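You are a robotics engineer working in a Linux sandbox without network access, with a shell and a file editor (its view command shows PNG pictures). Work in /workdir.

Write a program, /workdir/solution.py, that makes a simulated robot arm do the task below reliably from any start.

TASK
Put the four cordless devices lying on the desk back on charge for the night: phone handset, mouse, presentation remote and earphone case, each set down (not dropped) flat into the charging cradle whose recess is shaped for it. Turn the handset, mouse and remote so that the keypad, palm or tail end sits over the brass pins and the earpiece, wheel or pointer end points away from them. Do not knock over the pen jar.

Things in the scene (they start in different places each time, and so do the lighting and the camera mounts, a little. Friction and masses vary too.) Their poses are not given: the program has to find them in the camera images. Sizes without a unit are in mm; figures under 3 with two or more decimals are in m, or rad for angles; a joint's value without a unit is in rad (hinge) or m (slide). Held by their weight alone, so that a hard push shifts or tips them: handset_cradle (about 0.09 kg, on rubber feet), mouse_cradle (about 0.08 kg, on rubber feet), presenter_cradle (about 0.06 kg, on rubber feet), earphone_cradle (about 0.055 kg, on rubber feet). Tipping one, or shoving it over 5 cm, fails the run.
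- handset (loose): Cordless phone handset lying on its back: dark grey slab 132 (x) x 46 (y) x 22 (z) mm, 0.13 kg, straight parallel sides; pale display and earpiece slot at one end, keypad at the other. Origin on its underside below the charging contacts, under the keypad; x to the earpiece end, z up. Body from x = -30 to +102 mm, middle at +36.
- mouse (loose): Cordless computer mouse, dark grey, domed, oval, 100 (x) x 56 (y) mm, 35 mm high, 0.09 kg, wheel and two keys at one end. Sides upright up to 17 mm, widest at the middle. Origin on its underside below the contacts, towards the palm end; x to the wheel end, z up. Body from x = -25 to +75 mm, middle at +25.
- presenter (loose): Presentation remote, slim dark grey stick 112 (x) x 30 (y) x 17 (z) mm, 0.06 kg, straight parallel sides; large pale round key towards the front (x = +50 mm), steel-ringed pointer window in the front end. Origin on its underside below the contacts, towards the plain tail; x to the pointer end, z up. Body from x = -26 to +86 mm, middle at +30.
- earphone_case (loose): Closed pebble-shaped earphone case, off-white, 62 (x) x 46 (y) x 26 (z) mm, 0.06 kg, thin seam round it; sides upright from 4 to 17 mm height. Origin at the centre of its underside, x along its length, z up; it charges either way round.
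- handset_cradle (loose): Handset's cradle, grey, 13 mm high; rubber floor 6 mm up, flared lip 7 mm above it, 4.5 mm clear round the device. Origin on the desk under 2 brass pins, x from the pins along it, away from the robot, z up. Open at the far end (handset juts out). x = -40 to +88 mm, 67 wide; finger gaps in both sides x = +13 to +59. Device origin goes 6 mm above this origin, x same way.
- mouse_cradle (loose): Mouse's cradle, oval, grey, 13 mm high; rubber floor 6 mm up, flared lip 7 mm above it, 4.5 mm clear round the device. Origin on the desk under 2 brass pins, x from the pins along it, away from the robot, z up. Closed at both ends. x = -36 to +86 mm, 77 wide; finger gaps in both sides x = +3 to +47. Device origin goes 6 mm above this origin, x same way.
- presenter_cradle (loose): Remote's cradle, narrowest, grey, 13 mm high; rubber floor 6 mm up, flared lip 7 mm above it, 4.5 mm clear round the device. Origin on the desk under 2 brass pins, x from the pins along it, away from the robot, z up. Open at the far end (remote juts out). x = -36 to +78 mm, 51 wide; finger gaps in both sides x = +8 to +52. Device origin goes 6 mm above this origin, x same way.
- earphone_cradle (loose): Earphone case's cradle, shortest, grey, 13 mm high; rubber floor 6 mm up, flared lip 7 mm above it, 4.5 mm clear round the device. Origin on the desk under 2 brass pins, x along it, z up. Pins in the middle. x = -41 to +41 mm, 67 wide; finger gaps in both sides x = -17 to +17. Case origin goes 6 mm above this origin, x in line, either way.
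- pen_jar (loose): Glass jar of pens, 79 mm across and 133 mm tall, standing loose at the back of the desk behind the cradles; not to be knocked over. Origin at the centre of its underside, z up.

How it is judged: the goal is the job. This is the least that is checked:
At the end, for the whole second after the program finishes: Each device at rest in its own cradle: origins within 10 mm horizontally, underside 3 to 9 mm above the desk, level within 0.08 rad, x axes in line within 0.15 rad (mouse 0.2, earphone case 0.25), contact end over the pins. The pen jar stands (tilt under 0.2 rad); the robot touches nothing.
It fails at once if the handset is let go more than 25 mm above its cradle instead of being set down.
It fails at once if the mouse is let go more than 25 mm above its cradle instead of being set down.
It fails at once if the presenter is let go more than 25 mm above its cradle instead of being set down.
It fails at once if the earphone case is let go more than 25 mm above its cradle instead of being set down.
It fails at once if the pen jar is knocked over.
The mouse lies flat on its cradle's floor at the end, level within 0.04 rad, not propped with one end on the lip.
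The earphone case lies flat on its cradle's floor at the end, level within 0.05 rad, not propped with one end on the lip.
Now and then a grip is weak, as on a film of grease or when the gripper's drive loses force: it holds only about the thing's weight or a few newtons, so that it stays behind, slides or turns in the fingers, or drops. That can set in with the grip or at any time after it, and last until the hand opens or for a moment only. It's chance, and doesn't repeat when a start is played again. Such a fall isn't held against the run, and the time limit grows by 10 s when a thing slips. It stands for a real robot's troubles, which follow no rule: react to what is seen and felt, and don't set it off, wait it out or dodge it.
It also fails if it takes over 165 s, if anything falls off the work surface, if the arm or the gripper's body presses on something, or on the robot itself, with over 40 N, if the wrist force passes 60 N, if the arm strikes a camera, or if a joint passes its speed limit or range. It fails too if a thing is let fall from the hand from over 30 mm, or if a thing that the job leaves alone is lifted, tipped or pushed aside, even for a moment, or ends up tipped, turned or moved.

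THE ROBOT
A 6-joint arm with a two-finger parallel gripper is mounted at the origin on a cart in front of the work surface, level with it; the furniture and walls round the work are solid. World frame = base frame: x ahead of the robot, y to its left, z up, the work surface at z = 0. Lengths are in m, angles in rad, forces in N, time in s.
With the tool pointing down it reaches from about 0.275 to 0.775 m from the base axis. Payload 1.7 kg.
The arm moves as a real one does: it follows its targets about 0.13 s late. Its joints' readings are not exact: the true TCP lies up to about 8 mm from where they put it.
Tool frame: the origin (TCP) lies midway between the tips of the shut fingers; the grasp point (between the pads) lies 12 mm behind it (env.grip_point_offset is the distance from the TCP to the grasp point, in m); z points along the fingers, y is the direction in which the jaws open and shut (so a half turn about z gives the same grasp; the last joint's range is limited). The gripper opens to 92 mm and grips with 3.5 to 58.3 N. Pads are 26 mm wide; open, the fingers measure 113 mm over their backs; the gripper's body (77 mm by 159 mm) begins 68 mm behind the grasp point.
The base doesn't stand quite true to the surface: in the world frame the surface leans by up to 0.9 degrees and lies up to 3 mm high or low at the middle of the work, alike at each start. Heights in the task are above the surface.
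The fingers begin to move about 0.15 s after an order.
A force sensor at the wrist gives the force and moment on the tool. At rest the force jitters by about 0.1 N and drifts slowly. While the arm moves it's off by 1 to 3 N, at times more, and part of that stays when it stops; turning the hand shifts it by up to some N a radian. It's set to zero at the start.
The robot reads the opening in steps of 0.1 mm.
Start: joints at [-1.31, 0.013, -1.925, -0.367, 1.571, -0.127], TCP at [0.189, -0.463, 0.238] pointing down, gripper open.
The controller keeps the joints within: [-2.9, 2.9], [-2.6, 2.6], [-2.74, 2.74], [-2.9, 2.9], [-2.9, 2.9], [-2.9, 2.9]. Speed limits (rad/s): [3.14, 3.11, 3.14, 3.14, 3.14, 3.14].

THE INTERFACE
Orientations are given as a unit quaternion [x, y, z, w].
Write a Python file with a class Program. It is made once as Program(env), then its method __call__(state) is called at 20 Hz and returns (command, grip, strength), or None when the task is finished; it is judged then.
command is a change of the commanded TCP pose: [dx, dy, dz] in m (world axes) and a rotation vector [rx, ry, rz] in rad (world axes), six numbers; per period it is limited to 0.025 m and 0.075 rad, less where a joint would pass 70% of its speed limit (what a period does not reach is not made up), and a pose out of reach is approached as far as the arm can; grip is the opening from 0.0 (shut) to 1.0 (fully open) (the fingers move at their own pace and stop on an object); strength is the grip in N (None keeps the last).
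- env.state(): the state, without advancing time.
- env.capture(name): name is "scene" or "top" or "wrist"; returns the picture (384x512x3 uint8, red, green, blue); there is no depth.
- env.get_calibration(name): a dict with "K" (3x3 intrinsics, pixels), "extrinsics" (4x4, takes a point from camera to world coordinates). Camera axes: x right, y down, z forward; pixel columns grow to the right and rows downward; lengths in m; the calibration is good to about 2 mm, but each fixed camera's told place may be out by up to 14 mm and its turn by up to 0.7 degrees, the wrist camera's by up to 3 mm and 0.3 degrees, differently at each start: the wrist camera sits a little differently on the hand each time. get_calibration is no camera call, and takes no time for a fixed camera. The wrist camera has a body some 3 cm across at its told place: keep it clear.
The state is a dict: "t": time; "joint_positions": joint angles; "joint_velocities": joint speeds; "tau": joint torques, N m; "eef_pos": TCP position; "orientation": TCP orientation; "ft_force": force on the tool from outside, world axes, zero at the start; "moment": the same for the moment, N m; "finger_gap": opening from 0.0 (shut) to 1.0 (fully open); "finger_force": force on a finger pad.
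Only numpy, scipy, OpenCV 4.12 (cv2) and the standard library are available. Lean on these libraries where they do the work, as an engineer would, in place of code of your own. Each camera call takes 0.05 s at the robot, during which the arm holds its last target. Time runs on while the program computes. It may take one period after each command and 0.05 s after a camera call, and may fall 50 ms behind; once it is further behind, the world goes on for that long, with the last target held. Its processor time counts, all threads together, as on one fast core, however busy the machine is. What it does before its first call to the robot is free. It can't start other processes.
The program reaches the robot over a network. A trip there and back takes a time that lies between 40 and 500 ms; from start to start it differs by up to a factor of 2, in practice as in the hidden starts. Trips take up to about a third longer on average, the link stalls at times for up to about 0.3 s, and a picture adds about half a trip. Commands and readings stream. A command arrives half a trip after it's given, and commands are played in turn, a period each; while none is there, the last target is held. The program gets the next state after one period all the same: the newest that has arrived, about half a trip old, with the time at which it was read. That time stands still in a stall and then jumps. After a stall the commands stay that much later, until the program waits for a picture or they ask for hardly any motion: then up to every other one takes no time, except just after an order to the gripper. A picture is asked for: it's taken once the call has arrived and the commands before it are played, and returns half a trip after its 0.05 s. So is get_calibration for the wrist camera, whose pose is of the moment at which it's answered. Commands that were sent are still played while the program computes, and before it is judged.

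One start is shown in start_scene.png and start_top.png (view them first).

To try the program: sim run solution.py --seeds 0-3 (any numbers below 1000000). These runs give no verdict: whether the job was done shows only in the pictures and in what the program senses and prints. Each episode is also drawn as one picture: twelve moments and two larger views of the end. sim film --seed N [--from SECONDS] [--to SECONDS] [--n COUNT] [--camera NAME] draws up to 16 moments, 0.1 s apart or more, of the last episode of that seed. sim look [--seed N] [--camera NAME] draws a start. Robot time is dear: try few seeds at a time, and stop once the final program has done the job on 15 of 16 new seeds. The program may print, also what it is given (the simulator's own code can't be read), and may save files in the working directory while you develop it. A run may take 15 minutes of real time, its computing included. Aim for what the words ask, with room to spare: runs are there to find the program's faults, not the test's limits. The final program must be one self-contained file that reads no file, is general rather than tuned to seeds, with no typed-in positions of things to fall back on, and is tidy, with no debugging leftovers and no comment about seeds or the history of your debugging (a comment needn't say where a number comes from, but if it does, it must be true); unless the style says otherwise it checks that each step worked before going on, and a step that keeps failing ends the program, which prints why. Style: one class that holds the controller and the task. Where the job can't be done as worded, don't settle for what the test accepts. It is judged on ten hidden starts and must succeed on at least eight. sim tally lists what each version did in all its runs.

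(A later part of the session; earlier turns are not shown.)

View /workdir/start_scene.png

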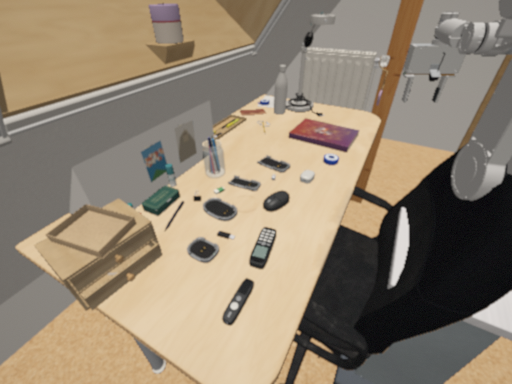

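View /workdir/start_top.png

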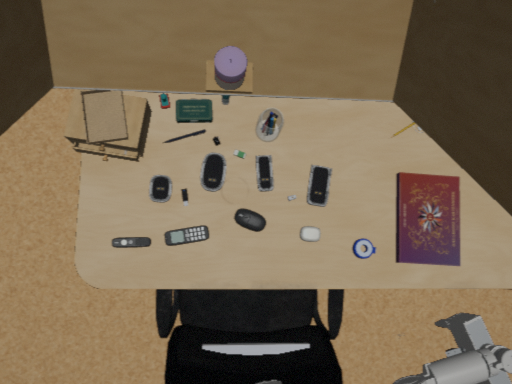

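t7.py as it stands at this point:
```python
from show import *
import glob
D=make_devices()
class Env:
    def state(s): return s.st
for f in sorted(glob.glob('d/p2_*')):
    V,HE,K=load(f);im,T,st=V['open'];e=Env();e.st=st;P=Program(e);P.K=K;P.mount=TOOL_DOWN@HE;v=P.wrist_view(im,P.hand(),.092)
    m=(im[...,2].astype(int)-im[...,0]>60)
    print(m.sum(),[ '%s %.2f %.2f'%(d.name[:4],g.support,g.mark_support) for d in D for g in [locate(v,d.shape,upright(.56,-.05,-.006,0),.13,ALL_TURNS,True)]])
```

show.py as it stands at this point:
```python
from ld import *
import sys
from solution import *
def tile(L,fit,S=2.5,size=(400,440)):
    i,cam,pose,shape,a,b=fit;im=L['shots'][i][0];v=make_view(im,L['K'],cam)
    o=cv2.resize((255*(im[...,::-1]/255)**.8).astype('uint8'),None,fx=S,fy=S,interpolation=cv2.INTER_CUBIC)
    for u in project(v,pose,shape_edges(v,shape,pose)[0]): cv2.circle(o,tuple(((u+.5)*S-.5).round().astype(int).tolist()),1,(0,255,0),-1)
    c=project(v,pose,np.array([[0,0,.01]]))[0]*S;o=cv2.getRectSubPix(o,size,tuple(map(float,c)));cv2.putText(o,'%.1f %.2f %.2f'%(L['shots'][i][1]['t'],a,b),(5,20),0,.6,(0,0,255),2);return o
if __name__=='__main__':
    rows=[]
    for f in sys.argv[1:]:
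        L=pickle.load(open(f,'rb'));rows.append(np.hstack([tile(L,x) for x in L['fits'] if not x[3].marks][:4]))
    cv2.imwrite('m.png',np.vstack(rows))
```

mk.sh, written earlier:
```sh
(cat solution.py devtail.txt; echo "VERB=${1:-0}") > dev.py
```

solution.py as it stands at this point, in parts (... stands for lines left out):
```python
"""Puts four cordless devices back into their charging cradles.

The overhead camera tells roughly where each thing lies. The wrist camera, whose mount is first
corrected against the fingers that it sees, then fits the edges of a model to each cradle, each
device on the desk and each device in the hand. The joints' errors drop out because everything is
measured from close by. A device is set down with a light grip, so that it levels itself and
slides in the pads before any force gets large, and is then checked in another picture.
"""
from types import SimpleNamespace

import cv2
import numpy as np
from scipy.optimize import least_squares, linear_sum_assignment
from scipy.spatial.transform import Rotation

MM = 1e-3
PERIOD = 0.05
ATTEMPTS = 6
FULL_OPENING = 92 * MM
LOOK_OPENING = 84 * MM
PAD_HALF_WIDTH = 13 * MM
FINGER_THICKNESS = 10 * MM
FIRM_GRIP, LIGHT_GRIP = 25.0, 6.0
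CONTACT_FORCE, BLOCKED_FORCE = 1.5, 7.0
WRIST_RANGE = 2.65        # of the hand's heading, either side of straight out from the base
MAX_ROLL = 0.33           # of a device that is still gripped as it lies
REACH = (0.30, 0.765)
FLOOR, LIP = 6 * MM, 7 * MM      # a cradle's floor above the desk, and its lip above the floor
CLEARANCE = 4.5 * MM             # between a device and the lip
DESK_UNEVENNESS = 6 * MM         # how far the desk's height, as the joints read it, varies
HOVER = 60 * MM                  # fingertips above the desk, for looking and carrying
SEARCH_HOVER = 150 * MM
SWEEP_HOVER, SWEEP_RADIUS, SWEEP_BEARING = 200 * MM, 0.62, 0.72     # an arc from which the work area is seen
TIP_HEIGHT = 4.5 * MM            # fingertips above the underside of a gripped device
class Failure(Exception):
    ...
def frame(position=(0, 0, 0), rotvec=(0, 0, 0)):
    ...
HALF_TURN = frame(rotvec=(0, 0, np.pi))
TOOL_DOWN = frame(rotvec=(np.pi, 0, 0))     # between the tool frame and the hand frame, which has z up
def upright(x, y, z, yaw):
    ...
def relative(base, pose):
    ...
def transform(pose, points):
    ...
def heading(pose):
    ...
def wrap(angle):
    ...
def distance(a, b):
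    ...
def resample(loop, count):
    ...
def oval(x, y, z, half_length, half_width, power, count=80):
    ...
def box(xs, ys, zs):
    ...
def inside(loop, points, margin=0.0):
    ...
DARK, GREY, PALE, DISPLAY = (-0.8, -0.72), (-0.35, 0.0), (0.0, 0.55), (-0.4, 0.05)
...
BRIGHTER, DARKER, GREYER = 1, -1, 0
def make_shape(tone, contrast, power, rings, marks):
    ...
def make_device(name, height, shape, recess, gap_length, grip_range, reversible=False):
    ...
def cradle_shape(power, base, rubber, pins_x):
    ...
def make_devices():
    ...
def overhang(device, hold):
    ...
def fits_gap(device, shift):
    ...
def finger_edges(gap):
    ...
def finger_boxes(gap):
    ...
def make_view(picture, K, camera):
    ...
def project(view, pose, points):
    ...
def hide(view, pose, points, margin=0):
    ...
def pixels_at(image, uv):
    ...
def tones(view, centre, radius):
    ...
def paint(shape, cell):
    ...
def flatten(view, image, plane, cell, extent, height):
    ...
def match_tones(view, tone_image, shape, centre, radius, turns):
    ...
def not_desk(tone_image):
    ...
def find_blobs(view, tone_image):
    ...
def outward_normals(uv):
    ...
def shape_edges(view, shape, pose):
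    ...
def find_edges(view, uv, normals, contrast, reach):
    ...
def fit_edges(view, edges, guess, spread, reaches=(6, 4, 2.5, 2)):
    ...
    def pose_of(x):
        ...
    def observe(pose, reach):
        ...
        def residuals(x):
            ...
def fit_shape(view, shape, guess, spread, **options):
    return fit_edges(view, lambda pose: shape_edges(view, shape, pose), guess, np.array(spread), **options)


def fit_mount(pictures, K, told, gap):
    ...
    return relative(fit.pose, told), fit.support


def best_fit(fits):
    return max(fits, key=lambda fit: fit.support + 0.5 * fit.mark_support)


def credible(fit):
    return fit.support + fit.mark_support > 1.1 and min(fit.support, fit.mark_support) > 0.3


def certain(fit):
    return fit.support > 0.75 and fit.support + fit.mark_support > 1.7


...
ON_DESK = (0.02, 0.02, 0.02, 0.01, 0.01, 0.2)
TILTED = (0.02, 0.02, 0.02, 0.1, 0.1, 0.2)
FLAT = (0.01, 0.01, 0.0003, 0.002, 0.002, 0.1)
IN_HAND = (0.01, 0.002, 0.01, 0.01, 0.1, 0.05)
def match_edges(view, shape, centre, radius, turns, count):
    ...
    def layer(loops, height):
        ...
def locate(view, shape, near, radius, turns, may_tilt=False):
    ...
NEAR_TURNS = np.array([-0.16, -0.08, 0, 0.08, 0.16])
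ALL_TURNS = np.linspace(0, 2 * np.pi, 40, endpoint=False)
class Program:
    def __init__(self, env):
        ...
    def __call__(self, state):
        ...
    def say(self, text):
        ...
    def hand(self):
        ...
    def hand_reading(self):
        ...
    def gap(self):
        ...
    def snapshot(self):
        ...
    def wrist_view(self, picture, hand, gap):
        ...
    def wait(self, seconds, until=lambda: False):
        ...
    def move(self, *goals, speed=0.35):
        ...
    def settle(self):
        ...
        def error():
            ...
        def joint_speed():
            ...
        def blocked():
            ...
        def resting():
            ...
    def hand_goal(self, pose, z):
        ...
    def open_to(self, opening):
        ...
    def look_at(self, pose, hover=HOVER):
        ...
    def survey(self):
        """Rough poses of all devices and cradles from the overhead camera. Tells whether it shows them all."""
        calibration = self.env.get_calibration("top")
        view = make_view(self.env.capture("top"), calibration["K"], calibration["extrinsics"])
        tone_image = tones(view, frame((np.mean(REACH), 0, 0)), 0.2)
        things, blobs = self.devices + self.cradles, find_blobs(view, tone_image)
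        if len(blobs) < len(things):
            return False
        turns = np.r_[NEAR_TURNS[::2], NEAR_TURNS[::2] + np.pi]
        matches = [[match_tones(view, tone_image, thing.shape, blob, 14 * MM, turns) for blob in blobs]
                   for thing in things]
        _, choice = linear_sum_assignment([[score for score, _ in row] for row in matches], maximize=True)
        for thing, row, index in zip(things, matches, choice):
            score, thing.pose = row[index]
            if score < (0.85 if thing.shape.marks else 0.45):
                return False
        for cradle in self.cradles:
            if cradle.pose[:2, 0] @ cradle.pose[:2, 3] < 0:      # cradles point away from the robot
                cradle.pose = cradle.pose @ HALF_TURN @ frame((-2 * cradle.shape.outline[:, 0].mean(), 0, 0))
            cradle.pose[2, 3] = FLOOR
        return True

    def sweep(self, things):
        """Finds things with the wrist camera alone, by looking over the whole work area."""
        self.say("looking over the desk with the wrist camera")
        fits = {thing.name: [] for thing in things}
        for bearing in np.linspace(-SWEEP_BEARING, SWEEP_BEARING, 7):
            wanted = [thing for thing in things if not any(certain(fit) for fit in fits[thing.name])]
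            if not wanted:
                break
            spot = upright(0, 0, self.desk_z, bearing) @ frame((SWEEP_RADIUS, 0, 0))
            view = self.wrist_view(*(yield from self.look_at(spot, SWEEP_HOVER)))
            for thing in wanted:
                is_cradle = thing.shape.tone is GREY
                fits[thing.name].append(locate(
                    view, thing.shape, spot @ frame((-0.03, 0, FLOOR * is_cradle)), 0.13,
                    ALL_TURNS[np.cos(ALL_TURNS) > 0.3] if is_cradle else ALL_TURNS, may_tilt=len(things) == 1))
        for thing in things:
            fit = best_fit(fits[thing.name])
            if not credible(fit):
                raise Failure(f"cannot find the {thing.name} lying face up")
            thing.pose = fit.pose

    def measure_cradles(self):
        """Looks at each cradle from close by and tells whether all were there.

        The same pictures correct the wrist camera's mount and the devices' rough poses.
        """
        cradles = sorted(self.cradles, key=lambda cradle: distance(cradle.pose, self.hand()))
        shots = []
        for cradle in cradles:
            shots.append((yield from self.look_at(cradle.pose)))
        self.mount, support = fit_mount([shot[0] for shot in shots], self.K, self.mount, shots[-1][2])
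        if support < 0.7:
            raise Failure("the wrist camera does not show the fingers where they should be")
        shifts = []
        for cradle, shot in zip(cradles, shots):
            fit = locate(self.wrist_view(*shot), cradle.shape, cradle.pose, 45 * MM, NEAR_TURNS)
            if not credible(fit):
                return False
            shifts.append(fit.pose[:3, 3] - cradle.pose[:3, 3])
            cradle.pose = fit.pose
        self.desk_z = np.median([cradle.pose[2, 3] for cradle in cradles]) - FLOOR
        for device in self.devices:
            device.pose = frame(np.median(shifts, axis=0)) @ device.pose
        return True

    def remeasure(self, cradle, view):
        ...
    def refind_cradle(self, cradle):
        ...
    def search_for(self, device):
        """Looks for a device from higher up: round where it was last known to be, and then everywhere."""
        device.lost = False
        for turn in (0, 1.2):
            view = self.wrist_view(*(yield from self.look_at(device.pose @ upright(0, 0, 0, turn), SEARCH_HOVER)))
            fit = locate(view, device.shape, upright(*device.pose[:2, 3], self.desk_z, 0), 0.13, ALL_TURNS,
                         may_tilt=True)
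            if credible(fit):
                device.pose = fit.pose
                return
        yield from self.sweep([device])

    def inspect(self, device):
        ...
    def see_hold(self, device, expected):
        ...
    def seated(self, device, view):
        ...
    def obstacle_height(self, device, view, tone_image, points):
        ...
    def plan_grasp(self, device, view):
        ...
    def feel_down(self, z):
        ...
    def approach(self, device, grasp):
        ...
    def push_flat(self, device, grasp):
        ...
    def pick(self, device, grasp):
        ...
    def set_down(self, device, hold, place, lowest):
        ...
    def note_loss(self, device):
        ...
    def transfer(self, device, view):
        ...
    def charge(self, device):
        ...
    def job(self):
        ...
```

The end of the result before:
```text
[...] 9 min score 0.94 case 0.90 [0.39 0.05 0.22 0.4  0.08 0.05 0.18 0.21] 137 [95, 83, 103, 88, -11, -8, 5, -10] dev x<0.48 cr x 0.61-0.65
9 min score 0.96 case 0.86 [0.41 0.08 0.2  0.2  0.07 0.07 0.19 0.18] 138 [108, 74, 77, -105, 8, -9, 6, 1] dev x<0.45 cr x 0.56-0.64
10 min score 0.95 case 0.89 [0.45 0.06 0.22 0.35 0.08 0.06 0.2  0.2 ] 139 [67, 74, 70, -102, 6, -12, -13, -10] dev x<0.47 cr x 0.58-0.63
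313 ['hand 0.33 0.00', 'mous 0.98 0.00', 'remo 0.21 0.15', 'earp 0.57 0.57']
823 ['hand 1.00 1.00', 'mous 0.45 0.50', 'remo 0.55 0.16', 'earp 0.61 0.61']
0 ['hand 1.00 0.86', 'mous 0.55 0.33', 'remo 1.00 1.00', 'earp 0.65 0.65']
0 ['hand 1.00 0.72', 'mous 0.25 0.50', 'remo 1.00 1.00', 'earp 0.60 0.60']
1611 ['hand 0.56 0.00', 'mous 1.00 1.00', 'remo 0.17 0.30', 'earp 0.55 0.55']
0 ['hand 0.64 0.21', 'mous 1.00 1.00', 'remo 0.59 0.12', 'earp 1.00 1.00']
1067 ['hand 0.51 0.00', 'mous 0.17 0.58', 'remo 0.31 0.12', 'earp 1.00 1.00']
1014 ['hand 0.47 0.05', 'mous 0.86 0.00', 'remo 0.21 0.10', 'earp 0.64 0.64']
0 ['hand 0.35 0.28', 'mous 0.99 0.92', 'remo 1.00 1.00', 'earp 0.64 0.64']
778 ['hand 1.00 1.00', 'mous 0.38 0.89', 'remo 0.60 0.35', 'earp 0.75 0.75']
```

```bash
cd /workdir; python3 - <<'E'
s=open('solution.py').read()
def rep(a,b):
    global s
    assert a in s,a
    s=s.replace(a,b)
rep('''    return fit_edges(view, lambda pose: shape_edges(view, shape, pose), guess, np.array(spread), **options)
''','''    fit = fit_edges(view, lambda pose: shape_edges(view, shape, pose), guess, np.array(spread), **options)
    if not shape.marks:      # with no marks to tell it by, its top has to be pale all over
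        span = np.linspace(-0.45, 0.45, 5)[:, None] * shape.outline.max(axis=0)
        top = project(view, fit.pose, box(span[:, 0], span[:, 1], [shape.body[:, 2].max()]))
        if pixels_at(view.image, top)[:, 2].min() < 1.05 * np.median(view.image[::8, ::8, 2]):
            fit.mark_support = 0.0
    return fit
''')
rep("(0.85 if thing.shape.marks","(0.75 if thing.shape.marks")
rep('''def credible(fit):
    return fit.support + fit.mark_support > 1.1 and min(fit.support, fit.mark_support) > 0.3
''','''def credible(fit, least_support=0.3):
    return fit.support + fit.mark_support > 1.1 and fit.support > least_support and fit.mark_support > 0.3
''')
rep('''            if not credible(fit):
                raise Failure(f"cannot find''','''            if not credible(fit, least_support=0.5):
                raise Failure(f"cannot find''')
rep('''            if credible(fit):
                device.pose = fit.pose
                return''','''            if credible(fit, least_support=0.5):
                device.pose = fit.pose
                return''')
open('solution.py','w').write(s)
E
python3 t7.py | grep -o "earp.*"; cat > t8.py <<'E'
from show import *
import glob
r=[]
for f in sorted(glob.glob('d/r_*')):
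    L=pickle.load(open(f,'rb'))
    for i,cam,pose,sh,a,b in L['fits']:
        if sh.marks or 0<a<.6: continue
        v=make_view(L['shots'][i][0],L['K'],cam);span=np.linspace(-0.45,0.45,5)[:,None]*sh.outline.max(axis=0)
        r.append(pixels_at(v.image,project(v,pose,box(span[:,0],span[:,1],[.024])))[:,2].min()/np.median(v.image[::8,::8,2]))
print(np.sort(r)[:12])
E
python3 t8.py; sh mk.sh 0; sim run dev.py --seeds 113;  sim run dev.py --seeds 100
```

```text
earp 0.57 0.00']
earp 0.61 0.00']
earp 0.65 0.00']
earp 0.60 0.00']
earp 0.55 0.00']
earp 1.00 1.00']
earp 1.00 1.00']
earp 0.64 0.00']
earp 0.64 0.00']
earp 0.75 0.00']
[1.3519 1.3548 1.42   1.481  1.4986 1.5019 1.5069 1.5075 1.512  1.5127 1.5272 1.5297]
seed 113: ran (99.77 s, 6.74 s of it while the program computed)
  peaks (forces smoothed over 0.04 s; joint_speed as a share of its limit): {'wrist_N': 7.38, 'joint_speed': 0.57}
  printed:
       0.2 s  looking over the desk with the wrist camera
          locate [ 403.82 -347.61  -20.63    0.01    0.04   12.37] sup 0.20 0.42  cpu 0.30
          locate [ 433.2  -309.6   -25.68   -0.1     0.    -85.31] sup 0.48 0.30  cpu 0.27
          locate [ 431.5  -341.73   -8.01    0.03   -0.07   93.76] sup 0.70 0.00  cpu 0.17
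          locate [ 425.01 -316.24  -13.14   -0.14   -0.15  -84.5 ] sup 0.36 0.61  cpu 0.10
          locate [ 432.02 -281.27    6.4     0.01    0.09  -84.76] sup 0.28 0.42  cpu 0.13
          locate [ 438.6  -331.86   13.32    0.01   -0.17  -85.52] sup 0.35 0.45  cpu 0.12
          locate [ 427.63 -335.3    -9.91   -0.05    0.07  -84.22] sup 0.30 0.58  cpu 0.12
          locate [ 402.02 -277.47  -56.88    0.13    0.06  -85.54] sup 0.42 0.25  cpu 0.28
          locate [ 627.41 -198.03    2.64    0.08   -0.02 -168.67] sup 0.65 0.12  cpu 0.27
          locate [ 426.97 -270.57   -5.17   -0.04   -0.07   94.92] sup 0.72 0.00  cpu 0.14
          locate [ 439.15 -310.81   23.57    0.05    0.06  -84.62] sup 0.31 0.62  cpu 0.10
          locate [ 629.06 -187.56  -14.09   -0.1    -0.01   14.93] sup 0.32 0.44  cpu 0.11
          locate [ 636.99 -192.23   -1.     -0.07   -0.02   11.21] sup 0.78 0.99  cpu 0.10
          locate [ 394.22 -267.22  -43.94   -0.14   -0.07  -83.24] sup 0.34 0.29  cpu 0.13
          locate [ 629.69 -191.97   22.97   -0.33    0.09 -169.05] sup 0.45 0.15  cpu 0.29
          locate [ 515.98 -145.4    56.36    0.     -0.12   78.76] sup 0.49 0.00  cpu 0.17
          locate [671.73  -8.76  -2.2   -0.16  -0.09   3.46] sup 0.43 0.43  cpu 0.12
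          locate [644.98 -18.48   8.06   0.05   0.04   2.19] sup 0.49 0.56  cpu 0.10
          locate [629.64 -15.36   5.61   0.08  -0.    92.56] sup 0.47 0.00  cpu 0.13
          locate [670.25 143.27   1.04   0.06  -0.1    2.33] sup 0.40 0.44  cpu 0.10
          locate [644.54 -15.27   5.32  -0.05  -0.01   3.66] sup 0.50 0.62  cpu 0.10
          locate [656.22 144.16  24.36  -0.03  -0.06   0.81] sup 0.41 0.33  cpu 0.13
          mount [-1.91 -0.6  -0.04] [ 0.02 -0.22 -0.16] 1.0
          down mouse contact-pred 0.4 lowest cmd -0.9 Fmax [4.05 0.62 6.23] grip 6.0 dur 3.8
          seat mouse [0.48 0.19 0.02] True sup 0.65 0.92
      47.7 s  the mouse is in its cradle
          down remote contact-pred 0.87 lowest cmd -0.9 Fmax [3.82 1.4  6.86] grip 6.0 dur 3.9
          seat remote [-0.13 -0.59 -0.13] True sup 0.50 1.00
      65.0 s  the remote is in its cradle
          down handset contact-pred 1.0 lowest cmd -0.9 Fmax [4.38 0.5  6.87] grip 6.0 dur 3.9
          seat handset [0.32 0.05 0.14] True sup 0.87 1.00
      81.5 s  the handset is in its cradle
          down earphone case contact-pred 0.78 lowest cmd -0.9 Fmax [3.62 1.85 6.39] grip 6.0 dur 4.0
          seat earphone case [0.22 0.03 0.17] True sup 0.85 0.85
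      98.0 s  the earphone case is in its cradle
      98.0 s  all four devices are on charge
    d/r_224612261.pkl
seed 113 drawn, picture: /workdir/pics/film_32_113.png
1 run
seed 100: ran (83.45 s, 1.83 s of it while the program computed)
  peaks (forces smoothed over 0.04 s; joint_speed as a share of its limit): {'wrist_N': 6.8, 'joint_speed': 0.47}
  printed:
          mount [ 2.69 -0.7  -1.03] [-0.09 -0.05 -0.16] 1.0
          down earphone case contact-pred 0.44 lowest cmd -0.9 Fmax [3.28 1.6  6.45] grip 6.0 dur 3.9
          seat earphone case [-0.02  0.01 -0.02] True sup 0.82 0.82
      30.7 s  the earphone case is in its cradle
          down mouse contact-pred 0.37 lowest cmd -0.9 Fmax [3.98 0.62 6.75] grip 6.0 dur 3.9
          seat mouse [0.22 0.03 0.08] True sup 0.68 0.83
      48.9 s  the mouse is in its cradle
          down handset contact-pred -0.29 lowest cmd -0.9 Fmax [1.1  0.55 1.9 ] grip 6.0 dur 4.3
          seat handset [ 0.11 -0.18  0.05] True sup 0.87 1.00
      65.3 s  the handset is in its cradle
          down remote contact-pred 0.41 lowest cmd -0.9 Fmax [3.19 0.88 6.37] grip 6.0 dur 3.9
          seat remote [ 0.29 -0.75  0.48] True sup 0.49 1.00
      81.7 s  the remote is in its cradle
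      81.7 s  all four devices are on charge
    d/r_224705370.pkl
seed 100 drawn, picture: /workdir/pics/film_33_100.png
1 run
```

```bash
cd /workdir; python3 - <<'E'
s=open('solution.py').read()
a=s.index('"""Puts');b=s.index('from types')
s='''"""Puts four cordless devices back into their charging cradles.

The overhead camera tells roughly where each thing lies; if its view is blocked, the wrist camera
looks over the desk instead. The wrist camera, whose mount is first corrected against the fingers
that it sees, then fits the edges of a model to each cradle, each device on the desk and each
device in the hand. The joints' errors largely drop out because everything is measured from close
by. A device is set down with a light grip, so that it levels itself and slides in the pads before
any force gets large, and is then checked in another picture.
"""
'''+s[b:]
open('solution.py','w').write(s)
E
awk 'length>120' solution.py; grep -n -i -E "seed|dbg|debug" solution.py; sed -n 1,50p solution.py; md5sum solution.py; sim run solution.py --seeds 200-207
```

```text
"""Puts four cordless devices back into their charging cradles.

The overhead camera tells roughly where each thing lies; if its view is blocked, the wrist camera
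looks over the desk instead. The wrist camera, whose mount is first corrected against the fingers
that it sees, then fits the edges of a model to each cradle, each device on the desk and each
device in the hand. The joints' errors largely drop out because everything is measured from close
by. A device is set down with a light grip, so that it levels itself and slides in the pads before
any force gets large, and is then checked in another picture.
"""
from types import SimpleNamespace

import cv2
import numpy as np
from scipy.optimize import least_squares, linear_sum_assignment
from scipy.spatial.transform import Rotation

MM = 1e-3
PERIOD = 0.05
ATTEMPTS = 6

FULL_OPENING = 92 * MM
LOOK_OPENING = 84 * MM
PAD_HALF_WIDTH = 13 * MM
FINGER_THICKNESS = 10 * MM
FIRM_GRIP, LIGHT_GRIP = 25.0, 6.0
CONTACT_FORCE, BLOCKED_FORCE = 1.5, 7.0
WRIST_RANGE = 2.65        # of the hand's heading, either side of straight out from the base
MAX_ROLL = 0.33           # of a device that is still gripped as it lies
REACH = (0.30, 0.765)

FLOOR, LIP = 6 * MM, 7 * MM      # a cradle's floor above the desk, and its lip above the floor
CLEARANCE = 4.5 * MM             # between a device and the lip
DESK_UNEVENNESS = 6 * MM         # how far the desk's height, as the joints read it, varies
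HOVER = 60 * MM                  # fingertips above the desk, for looking and carrying
SEARCH_HOVER = 150 * MM
SWEEP_HOVER, SWEEP_RADIUS, SWEEP_BEARING = 200 * MM, 0.62, 0.72     # an arc from which the work area is seen
TIP_HEIGHT = 4.5 * MM            # fingertips above the underside of a gripped device


class Failure(Exception):
    """The job cannot go on; the text says why."""


# ------------------------------------------------------------------------------------------------
# Geometry
# ------------------------------------------------------------------------------------------------

def frame(position=(0, 0, 0), rotvec=(0, 0, 0)):
    pose = np.eye(4)
    pose[:3, :3] = Rotation.from_rotvec(rotvec).as_matrix()
f83433ffe8c31e5dbf8e5eff99773f28  solution.py
seed 200: ran (84.1 s, 2.05 s of it while the program computed)
  peaks (forces smoothed over 0.04 s; joint_speed as a share of its limit): {'wrist_N': 6.88, 'joint_speed': 0.52}
  printed:
      27.5 s  the remote is in its cradle
      43.8 s  the earphone case is in its cradle
      51.1 s  the mouse slipped out of the hand
      67.9 s  the mouse is in its cradle
      82.5 s  the handset is in its cradle
      82.5 s  all four devices are on charge
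seed 201: ran (101.95 s, 2.27 s of it while the program computed)
  peaks (forces smoothed over 0.04 s; joint_speed as a share of its limit): {'wrist_N': 7.4, 'joint_speed': 0.52}
  printed:
      23.0 s  the mouse slipped out of the hand
      42.7 s  the mouse is in its cradle
      58.6 s  the remote is in its cradle
      74.5 s  the handset is in its cradle
      82.7 s  the earphone case slipped out of the hand
     100.2 s  the earphone case is in its cradle
     100.2 s  all four devices are on charge
seed 202: ran (81.59 s, 1.68 s of it while the program computed)
  peaks (forces smoothed over 0.04 s; joint_speed as a share of its limit): {'wrist_N': 13.59, 'joint_speed': 0.54}
  printed:
      29.4 s  the earphone case is in its cradle
      46.6 s  the mouse is in its cradle
      63.1 s  the remote is in its cradle
      79.8 s  the handset is in its cradle
      79.8 s  all four devices are on charge
seed 203: ran (76.08 s, 1.62 s of it while the program computed)
  peaks (forces smoothed over 0.04 s; joint_speed as a share of its limit): {'wrist_N': 11.0, 'joint_speed': 0.49}
  printed:
      27.8 s  the handset is in its cradle
      42.7 s  the earphone case is in its cradle
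      59.0 s  the remote is in its cradle
      74.4 s  the mouse is in its cradle
      74.4 s  all four devices are on charge
seed 204: ran (77.77 s, 1.62 s of it while the program computed)
  peaks (forces smoothed over 0.04 s; joint_speed as a share of its limit): {'wrist_N': 7.08, 'joint_speed': 0.51}
  printed:
      29.2 s  the mouse is in its cradle
      45.2 s  the handset is in its cradle
      60.6 s  the remote is in its cradle
      76.0 s  the earphone case is in its cradle
      76.0 s  all four devices are on charge
seed 205: ran (74.8 s, 1.56 s of it while the program computed)
  peaks (forces smoothed over 0.04 s; joint_speed as a share of its limit): {'wrist_N': 8.35, 'joint_speed': 0.54}
  printed:
      28.0 s  the remote is in its cradle
      42.5 s  the handset is in its cradle
      58.1 s  the earphone case is in its cradle
      73.1 s  the mouse is in its cradle
      73.1 s  all four devices are on charge
seed 206: ran (90.03 s, 2.12 s of it while the program computed)
  peaks (forces smoothed over 0.04 s; joint_speed as a share of its limit): {'wrist_N': 7.41, 'joint_speed': 0.61}
  printed:
      30.2 s  the handset is in its cradle
      54.6 s  the mouse is in its cradle
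      70.6 s  the earphone case is in its cradle
      88.3 s  the remote is in its cradle
      88.3 s  all four devices are on charge
seed 207: ran (84.11 s, 2.11 s of it while the program computed)
  peaks (forces smoothed over 0.04 s; joint_speed as a share of its limit): {'wrist_N': 12.61, 'joint_speed': 0.54}
  printed:
      27.4 s  the earphone case is in its cradle
      42.8 s  the remote is in its cradle
      58.2 s  the handset is in its cradle
      82.4 s  the mouse is in its cradle
      82.4 s  all four devices are on charge
seed 200 drawn, picture: /workdir/pics/film_41_200.png
seed 201 drawn, picture: /workdir/pics/film_41_201.png
seed 202 drawn, picture: /workdir/pics/film_41_202.png
seed 203 drawn, picture: /workdir/pics/film_41_203.png
seed 204 drawn, picture: /workdir/pics/film_41_204.png
seed 205 drawn, picture: /workdir/pics/film_41_205.png
seed 206 drawn, picture: /workdir/pics/film_41_206.png
seed 207 drawn, picture: /workdir/pics/film_41_207.png
8 run
```

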